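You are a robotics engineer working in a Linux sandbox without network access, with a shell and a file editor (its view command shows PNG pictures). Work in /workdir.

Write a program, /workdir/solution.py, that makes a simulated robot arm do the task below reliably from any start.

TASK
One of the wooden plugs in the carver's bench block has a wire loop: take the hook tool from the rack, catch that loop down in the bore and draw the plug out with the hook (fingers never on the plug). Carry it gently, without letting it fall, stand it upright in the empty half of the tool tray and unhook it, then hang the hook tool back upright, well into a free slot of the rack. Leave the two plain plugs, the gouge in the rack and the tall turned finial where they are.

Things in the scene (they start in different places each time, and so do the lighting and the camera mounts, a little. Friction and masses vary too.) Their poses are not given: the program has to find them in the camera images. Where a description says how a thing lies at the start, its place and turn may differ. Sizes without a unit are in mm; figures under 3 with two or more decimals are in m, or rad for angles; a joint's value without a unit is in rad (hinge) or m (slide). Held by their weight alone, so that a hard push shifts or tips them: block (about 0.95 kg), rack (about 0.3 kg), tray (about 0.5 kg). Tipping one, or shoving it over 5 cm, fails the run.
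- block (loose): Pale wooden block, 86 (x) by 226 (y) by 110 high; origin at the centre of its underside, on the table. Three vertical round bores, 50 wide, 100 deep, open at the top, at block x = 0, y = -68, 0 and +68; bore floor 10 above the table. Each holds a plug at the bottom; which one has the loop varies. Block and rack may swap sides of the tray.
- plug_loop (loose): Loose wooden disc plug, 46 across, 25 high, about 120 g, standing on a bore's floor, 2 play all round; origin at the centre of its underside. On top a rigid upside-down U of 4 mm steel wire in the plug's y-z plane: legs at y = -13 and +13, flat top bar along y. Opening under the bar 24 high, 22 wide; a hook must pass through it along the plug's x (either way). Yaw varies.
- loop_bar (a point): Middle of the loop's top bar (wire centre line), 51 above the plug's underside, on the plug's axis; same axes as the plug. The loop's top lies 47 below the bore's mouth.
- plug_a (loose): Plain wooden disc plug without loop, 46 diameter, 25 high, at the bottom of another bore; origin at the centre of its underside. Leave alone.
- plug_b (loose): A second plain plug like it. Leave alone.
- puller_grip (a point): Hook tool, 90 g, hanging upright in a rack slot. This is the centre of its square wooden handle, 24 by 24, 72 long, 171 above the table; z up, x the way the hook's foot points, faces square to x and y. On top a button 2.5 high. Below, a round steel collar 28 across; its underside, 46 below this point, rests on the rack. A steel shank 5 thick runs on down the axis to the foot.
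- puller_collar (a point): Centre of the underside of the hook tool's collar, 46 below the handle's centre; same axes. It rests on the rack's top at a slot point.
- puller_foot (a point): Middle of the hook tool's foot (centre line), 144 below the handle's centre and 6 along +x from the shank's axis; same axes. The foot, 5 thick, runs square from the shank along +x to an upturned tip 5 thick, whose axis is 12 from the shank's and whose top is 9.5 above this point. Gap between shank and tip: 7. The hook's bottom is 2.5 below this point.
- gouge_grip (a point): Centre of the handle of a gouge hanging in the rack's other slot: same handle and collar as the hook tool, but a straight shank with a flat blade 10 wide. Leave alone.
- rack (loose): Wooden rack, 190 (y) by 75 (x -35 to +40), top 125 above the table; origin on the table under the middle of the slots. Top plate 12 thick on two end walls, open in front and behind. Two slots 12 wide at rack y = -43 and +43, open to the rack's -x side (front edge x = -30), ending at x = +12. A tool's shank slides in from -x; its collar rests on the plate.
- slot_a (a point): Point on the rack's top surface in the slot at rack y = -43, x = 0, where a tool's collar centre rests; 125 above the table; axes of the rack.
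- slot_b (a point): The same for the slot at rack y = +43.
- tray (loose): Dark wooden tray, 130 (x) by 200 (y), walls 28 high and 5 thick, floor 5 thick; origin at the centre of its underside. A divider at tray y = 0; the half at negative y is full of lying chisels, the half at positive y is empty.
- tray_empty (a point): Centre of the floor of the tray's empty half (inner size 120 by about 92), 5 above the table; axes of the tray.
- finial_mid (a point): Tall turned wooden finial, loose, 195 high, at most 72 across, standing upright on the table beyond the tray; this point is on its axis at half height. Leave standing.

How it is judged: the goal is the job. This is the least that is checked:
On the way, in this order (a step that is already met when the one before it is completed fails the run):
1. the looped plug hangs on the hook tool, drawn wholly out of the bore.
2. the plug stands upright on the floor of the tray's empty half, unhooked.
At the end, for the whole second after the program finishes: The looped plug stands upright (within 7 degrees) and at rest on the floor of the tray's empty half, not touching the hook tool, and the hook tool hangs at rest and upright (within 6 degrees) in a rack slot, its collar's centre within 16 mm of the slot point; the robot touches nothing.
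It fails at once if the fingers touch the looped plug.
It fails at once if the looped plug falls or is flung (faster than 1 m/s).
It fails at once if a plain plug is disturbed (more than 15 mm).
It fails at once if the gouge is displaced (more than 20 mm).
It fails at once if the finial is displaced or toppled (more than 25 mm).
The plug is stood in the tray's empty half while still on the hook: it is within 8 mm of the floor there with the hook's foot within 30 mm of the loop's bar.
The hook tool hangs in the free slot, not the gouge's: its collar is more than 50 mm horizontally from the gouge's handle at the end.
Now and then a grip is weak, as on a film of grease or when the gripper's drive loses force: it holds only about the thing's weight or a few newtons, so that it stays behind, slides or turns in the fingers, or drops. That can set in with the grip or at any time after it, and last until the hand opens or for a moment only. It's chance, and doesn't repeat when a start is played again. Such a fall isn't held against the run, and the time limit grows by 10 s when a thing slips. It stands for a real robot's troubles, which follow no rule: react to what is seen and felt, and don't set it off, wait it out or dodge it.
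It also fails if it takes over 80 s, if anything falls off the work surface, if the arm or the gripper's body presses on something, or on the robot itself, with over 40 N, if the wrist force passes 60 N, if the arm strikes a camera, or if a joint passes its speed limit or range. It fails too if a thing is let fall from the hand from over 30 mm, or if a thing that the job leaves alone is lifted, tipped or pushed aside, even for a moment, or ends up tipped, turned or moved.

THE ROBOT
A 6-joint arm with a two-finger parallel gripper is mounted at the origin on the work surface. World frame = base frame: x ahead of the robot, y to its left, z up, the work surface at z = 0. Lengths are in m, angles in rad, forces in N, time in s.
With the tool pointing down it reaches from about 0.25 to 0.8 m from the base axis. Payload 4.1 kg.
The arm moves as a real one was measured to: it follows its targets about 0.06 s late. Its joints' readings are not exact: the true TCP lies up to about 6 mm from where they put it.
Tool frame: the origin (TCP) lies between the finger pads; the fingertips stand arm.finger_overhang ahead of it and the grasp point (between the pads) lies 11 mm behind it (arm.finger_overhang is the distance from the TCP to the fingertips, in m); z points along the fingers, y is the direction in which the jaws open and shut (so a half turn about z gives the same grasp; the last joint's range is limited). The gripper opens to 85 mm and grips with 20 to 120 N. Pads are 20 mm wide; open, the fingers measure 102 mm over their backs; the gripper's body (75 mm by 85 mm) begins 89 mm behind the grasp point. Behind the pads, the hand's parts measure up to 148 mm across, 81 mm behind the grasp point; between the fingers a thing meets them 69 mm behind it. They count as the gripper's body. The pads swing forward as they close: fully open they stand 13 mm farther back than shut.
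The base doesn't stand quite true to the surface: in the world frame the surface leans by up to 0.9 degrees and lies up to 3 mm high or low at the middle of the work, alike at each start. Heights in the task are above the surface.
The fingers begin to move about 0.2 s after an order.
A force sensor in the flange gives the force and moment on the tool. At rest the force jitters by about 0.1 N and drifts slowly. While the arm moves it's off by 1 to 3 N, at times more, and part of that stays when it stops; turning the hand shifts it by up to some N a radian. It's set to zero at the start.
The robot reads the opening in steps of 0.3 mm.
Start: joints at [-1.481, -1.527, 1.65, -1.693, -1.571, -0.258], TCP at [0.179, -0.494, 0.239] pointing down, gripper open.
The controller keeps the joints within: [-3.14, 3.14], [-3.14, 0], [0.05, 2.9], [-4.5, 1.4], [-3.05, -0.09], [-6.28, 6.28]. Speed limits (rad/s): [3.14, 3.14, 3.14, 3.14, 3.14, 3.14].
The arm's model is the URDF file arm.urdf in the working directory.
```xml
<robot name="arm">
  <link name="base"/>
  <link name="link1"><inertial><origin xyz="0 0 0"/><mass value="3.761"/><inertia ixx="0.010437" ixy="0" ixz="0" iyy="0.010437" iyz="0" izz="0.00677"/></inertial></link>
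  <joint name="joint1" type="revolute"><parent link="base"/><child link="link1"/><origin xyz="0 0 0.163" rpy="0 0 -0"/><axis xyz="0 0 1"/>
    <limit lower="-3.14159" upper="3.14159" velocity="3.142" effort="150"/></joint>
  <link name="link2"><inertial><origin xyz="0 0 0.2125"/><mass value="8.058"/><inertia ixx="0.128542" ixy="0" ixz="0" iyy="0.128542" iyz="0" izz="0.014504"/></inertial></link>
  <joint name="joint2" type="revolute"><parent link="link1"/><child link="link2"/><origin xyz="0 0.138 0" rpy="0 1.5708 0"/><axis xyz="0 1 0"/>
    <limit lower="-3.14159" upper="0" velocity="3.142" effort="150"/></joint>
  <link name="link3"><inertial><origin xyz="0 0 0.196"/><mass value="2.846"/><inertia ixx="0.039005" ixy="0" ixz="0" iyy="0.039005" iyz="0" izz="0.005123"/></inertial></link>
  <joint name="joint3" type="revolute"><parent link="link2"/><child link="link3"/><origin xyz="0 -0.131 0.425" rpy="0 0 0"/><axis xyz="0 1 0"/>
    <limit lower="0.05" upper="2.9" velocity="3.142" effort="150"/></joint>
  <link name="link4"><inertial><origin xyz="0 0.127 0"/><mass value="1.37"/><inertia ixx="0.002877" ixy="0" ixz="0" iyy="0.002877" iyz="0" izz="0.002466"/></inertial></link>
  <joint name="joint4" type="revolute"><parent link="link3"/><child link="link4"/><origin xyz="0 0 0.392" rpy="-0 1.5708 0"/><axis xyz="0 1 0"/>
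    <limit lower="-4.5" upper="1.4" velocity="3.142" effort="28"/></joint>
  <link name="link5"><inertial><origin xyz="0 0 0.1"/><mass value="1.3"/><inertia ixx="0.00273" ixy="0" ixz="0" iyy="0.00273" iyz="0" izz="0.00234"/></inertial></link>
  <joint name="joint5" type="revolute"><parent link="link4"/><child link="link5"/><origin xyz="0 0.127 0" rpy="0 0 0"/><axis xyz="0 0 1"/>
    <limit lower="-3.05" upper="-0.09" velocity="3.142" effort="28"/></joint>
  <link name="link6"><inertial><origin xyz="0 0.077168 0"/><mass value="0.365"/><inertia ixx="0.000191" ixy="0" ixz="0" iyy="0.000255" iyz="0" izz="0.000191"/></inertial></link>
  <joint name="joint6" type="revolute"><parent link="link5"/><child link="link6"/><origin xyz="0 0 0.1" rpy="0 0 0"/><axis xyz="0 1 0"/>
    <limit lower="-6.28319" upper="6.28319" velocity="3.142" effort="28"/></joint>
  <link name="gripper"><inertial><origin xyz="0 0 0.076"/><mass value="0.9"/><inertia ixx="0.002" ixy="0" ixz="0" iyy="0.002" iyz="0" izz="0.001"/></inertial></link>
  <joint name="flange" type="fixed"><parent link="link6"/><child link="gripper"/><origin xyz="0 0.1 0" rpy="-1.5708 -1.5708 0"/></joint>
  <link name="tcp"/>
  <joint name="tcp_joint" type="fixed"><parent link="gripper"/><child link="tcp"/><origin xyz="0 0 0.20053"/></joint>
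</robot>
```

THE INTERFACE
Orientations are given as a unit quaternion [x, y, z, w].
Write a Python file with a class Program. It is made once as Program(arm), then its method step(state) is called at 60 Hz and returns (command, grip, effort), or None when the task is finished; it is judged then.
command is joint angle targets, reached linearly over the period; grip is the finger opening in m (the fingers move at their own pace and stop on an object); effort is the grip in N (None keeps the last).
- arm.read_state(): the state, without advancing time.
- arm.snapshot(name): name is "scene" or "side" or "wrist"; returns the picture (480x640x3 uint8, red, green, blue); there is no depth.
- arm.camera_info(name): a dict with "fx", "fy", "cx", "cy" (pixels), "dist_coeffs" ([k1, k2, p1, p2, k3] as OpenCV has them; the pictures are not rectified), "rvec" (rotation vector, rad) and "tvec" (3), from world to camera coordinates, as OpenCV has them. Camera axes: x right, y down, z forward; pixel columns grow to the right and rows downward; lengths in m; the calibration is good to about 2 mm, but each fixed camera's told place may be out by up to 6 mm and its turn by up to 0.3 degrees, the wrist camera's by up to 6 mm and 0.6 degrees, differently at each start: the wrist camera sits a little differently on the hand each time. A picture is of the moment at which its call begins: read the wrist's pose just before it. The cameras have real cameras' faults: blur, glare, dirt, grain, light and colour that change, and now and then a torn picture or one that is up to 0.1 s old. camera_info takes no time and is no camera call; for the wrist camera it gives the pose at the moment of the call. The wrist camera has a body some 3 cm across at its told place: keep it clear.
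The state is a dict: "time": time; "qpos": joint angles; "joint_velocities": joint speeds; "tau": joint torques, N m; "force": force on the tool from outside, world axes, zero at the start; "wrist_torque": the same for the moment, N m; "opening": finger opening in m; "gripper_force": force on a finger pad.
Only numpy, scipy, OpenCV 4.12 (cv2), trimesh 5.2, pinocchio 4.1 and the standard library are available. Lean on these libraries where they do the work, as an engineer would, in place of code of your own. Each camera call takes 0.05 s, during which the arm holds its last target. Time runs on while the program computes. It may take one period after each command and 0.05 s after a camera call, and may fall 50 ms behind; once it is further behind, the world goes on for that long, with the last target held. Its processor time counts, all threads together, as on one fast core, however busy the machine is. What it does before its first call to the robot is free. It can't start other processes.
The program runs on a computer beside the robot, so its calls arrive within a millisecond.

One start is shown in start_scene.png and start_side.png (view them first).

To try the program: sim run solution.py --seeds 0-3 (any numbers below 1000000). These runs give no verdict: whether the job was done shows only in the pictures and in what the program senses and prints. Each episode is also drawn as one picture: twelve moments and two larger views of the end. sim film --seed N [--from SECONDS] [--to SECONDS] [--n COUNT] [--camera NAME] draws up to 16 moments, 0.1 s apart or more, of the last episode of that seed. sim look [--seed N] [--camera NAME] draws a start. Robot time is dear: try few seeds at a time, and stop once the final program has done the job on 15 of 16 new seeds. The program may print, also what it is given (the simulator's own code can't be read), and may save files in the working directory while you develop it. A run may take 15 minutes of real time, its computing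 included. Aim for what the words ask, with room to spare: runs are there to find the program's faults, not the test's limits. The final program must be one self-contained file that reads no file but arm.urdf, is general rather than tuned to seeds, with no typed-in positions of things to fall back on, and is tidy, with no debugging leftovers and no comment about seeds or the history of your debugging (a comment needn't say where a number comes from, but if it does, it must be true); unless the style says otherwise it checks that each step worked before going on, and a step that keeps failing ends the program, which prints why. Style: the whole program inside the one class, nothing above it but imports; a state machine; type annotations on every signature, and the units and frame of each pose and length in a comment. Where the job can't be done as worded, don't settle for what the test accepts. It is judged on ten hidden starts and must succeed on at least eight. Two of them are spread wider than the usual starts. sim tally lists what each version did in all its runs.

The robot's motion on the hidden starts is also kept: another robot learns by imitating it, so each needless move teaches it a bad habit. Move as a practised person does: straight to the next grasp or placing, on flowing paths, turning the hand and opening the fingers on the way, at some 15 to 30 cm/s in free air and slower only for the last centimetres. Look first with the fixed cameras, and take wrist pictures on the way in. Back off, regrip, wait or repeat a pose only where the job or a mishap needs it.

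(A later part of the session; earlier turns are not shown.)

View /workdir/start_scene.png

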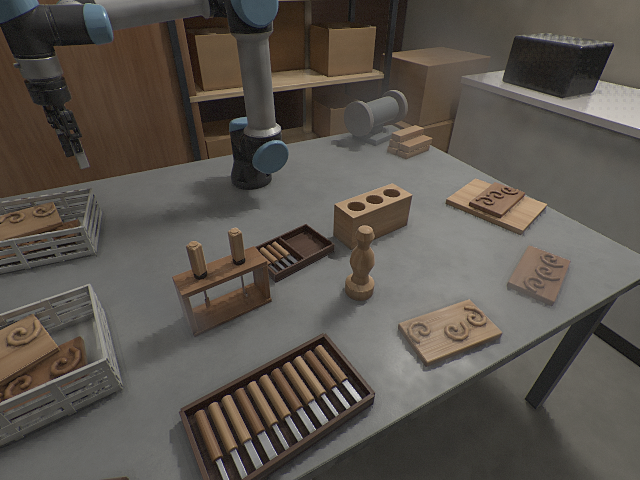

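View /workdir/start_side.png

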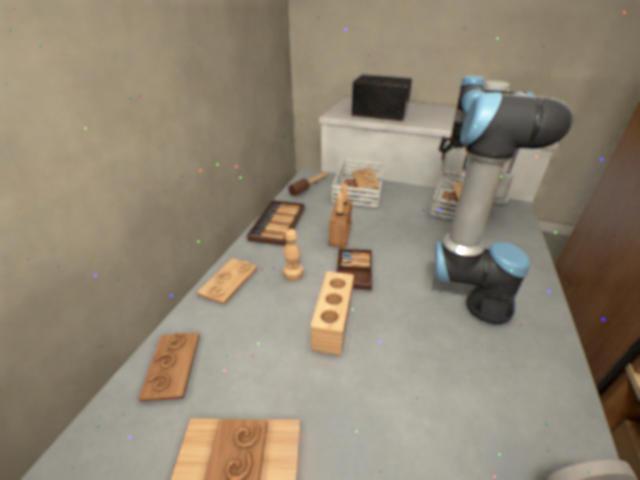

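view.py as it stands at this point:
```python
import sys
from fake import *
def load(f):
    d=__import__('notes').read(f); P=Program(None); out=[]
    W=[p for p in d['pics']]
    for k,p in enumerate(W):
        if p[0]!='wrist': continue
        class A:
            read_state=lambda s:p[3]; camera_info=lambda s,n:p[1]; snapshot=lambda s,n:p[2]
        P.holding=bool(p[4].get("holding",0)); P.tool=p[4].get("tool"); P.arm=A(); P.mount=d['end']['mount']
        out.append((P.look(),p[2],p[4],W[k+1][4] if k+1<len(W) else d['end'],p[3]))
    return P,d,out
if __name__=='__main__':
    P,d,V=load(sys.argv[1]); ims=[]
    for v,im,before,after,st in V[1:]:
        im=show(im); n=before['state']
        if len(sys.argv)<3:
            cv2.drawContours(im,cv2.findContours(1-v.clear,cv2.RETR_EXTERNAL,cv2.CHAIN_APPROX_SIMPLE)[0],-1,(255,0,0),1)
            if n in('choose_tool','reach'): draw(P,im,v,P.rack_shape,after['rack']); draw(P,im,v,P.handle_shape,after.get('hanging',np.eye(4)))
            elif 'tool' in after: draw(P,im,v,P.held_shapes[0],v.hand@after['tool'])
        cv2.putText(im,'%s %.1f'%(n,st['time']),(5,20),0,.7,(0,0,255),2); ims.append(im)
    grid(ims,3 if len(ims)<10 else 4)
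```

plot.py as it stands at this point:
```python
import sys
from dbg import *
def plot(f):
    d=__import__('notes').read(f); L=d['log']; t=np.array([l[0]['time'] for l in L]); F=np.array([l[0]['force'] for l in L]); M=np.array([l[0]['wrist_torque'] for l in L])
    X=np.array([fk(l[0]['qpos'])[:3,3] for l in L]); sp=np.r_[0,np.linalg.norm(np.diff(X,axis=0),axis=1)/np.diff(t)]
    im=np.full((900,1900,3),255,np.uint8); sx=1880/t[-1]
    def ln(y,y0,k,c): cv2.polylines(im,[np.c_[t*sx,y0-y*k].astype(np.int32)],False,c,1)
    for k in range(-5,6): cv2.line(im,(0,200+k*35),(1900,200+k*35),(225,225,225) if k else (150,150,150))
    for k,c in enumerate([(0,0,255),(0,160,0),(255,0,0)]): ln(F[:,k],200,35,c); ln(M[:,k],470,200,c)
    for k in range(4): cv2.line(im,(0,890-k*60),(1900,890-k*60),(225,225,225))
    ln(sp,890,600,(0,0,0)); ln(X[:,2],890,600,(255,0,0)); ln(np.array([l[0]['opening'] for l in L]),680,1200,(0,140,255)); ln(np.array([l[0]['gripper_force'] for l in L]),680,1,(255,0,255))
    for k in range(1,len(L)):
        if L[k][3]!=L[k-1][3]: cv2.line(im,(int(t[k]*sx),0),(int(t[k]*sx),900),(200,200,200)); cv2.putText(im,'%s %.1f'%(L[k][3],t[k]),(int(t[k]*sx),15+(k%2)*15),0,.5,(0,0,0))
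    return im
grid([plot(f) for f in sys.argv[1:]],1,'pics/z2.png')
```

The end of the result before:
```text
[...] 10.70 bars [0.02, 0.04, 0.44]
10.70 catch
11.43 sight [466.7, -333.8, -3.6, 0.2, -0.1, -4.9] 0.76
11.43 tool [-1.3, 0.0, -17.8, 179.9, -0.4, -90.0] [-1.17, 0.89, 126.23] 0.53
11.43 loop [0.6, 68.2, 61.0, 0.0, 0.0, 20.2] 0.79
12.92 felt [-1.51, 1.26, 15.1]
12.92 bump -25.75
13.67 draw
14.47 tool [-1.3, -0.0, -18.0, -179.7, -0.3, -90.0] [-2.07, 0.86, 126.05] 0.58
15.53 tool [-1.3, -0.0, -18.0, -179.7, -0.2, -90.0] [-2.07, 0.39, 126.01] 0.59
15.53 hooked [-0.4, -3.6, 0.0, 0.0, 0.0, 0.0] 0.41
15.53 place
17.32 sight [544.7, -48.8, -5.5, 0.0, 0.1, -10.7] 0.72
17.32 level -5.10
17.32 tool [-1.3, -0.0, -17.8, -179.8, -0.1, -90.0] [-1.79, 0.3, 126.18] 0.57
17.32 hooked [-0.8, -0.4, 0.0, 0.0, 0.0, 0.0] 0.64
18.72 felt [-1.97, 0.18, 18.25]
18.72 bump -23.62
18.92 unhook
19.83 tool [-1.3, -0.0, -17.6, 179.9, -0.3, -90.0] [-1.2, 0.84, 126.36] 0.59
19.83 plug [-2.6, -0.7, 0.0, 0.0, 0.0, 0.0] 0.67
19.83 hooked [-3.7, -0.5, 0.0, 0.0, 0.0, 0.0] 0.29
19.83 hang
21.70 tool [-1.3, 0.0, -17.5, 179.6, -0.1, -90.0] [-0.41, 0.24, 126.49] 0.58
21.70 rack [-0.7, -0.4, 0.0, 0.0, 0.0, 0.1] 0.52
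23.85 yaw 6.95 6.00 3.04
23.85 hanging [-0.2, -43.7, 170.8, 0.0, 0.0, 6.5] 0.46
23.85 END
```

```bash
cd /workdir; cat > strips.py <<'E'
import sys
from view import *
S=[]
def old(P,view,y):
    across, z = np.meshgrid(np.arange(-24, 25) * 0.0005, np.linspace(0.034, 0.054, 11))
    strip = P.sample(view.image, P.project(view, P.apply(P.rack, np.dstack([0*z, y + across, z]))))
    slope = np.gradient(np.log(strip + 0.1), axis=1)
    paired=lambda half:-(slope[:, 20 - half:29 - half] * slope[:, 20 + half:29 + half]).sum(2).mean(0)
    wide, narrow = np.maximum(paired(9), paired(11)).max(), paired(5).max()
    return float((wide - narrow) / (abs(wide) + abs(narrow) + 1e-4))
for f in sys.argv[1:]:
    P,d,V=load(f)
    for v,im,b,a,st in V:
        if b['state']!='choose_tool': continue
        P.rack=a['rack']; P.note=lambda *a: print('   ',np.round(a[1:],1),end='')
        for y in P.SLOTS:
            x,z=np.meshgrid(np.arange(-60,60)*3e-4,np.arange(320,20,-1)*3e-4); e=1000*P.blade_evidence(v,y); print('  ',f,'%.2f %.2f'%(e,old(P,v,y)),'hook' if y==d['end'].get('slot') else '')
            s=show(P.sample(v.image,P.project(v,P.apply(P.rack,np.dstack([0*z,y+x,z]))))); cv2.putText(s,'%s %.1f%s'%(f,e,'*' if y==d['end'].get('slot') else ''),(0,290),0,.5,(0,255,0)); s[:,0]=0; S.append(s)
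grid(S,14,'pics/z2.png')
E
python3 strips.py r_5 r_6 r_7 r_9 p_7 p_8; python3 view.py p_8 raw
```

View /workdir/pics/z2.png

View /workdir/pics/z.png

```text
    [0.  2.4 2.7]    [0.  2.3 3.1]   r_5 0.30 -0.54 hook
    [1.  2.3 5.3]    [1.  2.3 5.4]   r_5 3.00 0.69 
    [0.  3.  6.4]    [0.  2.8 4.1]   r_6 1.35 0.09 
    [3.  3.3 3.5]    [3.  2.8 2.8]   r_6 -0.00 -0.13 hook
    [-3.   2.3  2.4]    [-3.   2.4  2.3]   r_7 -0.14 -0.83 hook
    [7.  2.5 2.7]    [7.  2.7 3. ]   r_7 0.19 -0.37 
    [0.  2.8 4.7]    [0.  2.6 4.2]   r_9 1.58 0.40 
    [-1.   2.4  4.7]    [-1.   2.3  2.8]   r_9 0.58 -0.42 hook
    [-2.   2.3  1.9]    [-2.   2.1  2. ]   p_7 -0.45 -0.65 hook
    [4.  2.3 3. ]    [4.  2.4 3. ]   p_7 0.61 -0.34 
    [2.  2.8 3.6]    [2.  2.5 4.4]   p_8 0.81 -0.58 hook
    [7.  1.7 5.4]    [7.  2.1 3.1]   p_8 0.96 0.30 
    [1.  2.8 3.8]    [1.  2.7 3. ]   p_8 0.31 -0.17 hook
    [2.  2.6 5.9]    [2.  2.2 3.9]   p_8 1.71 0.32
```

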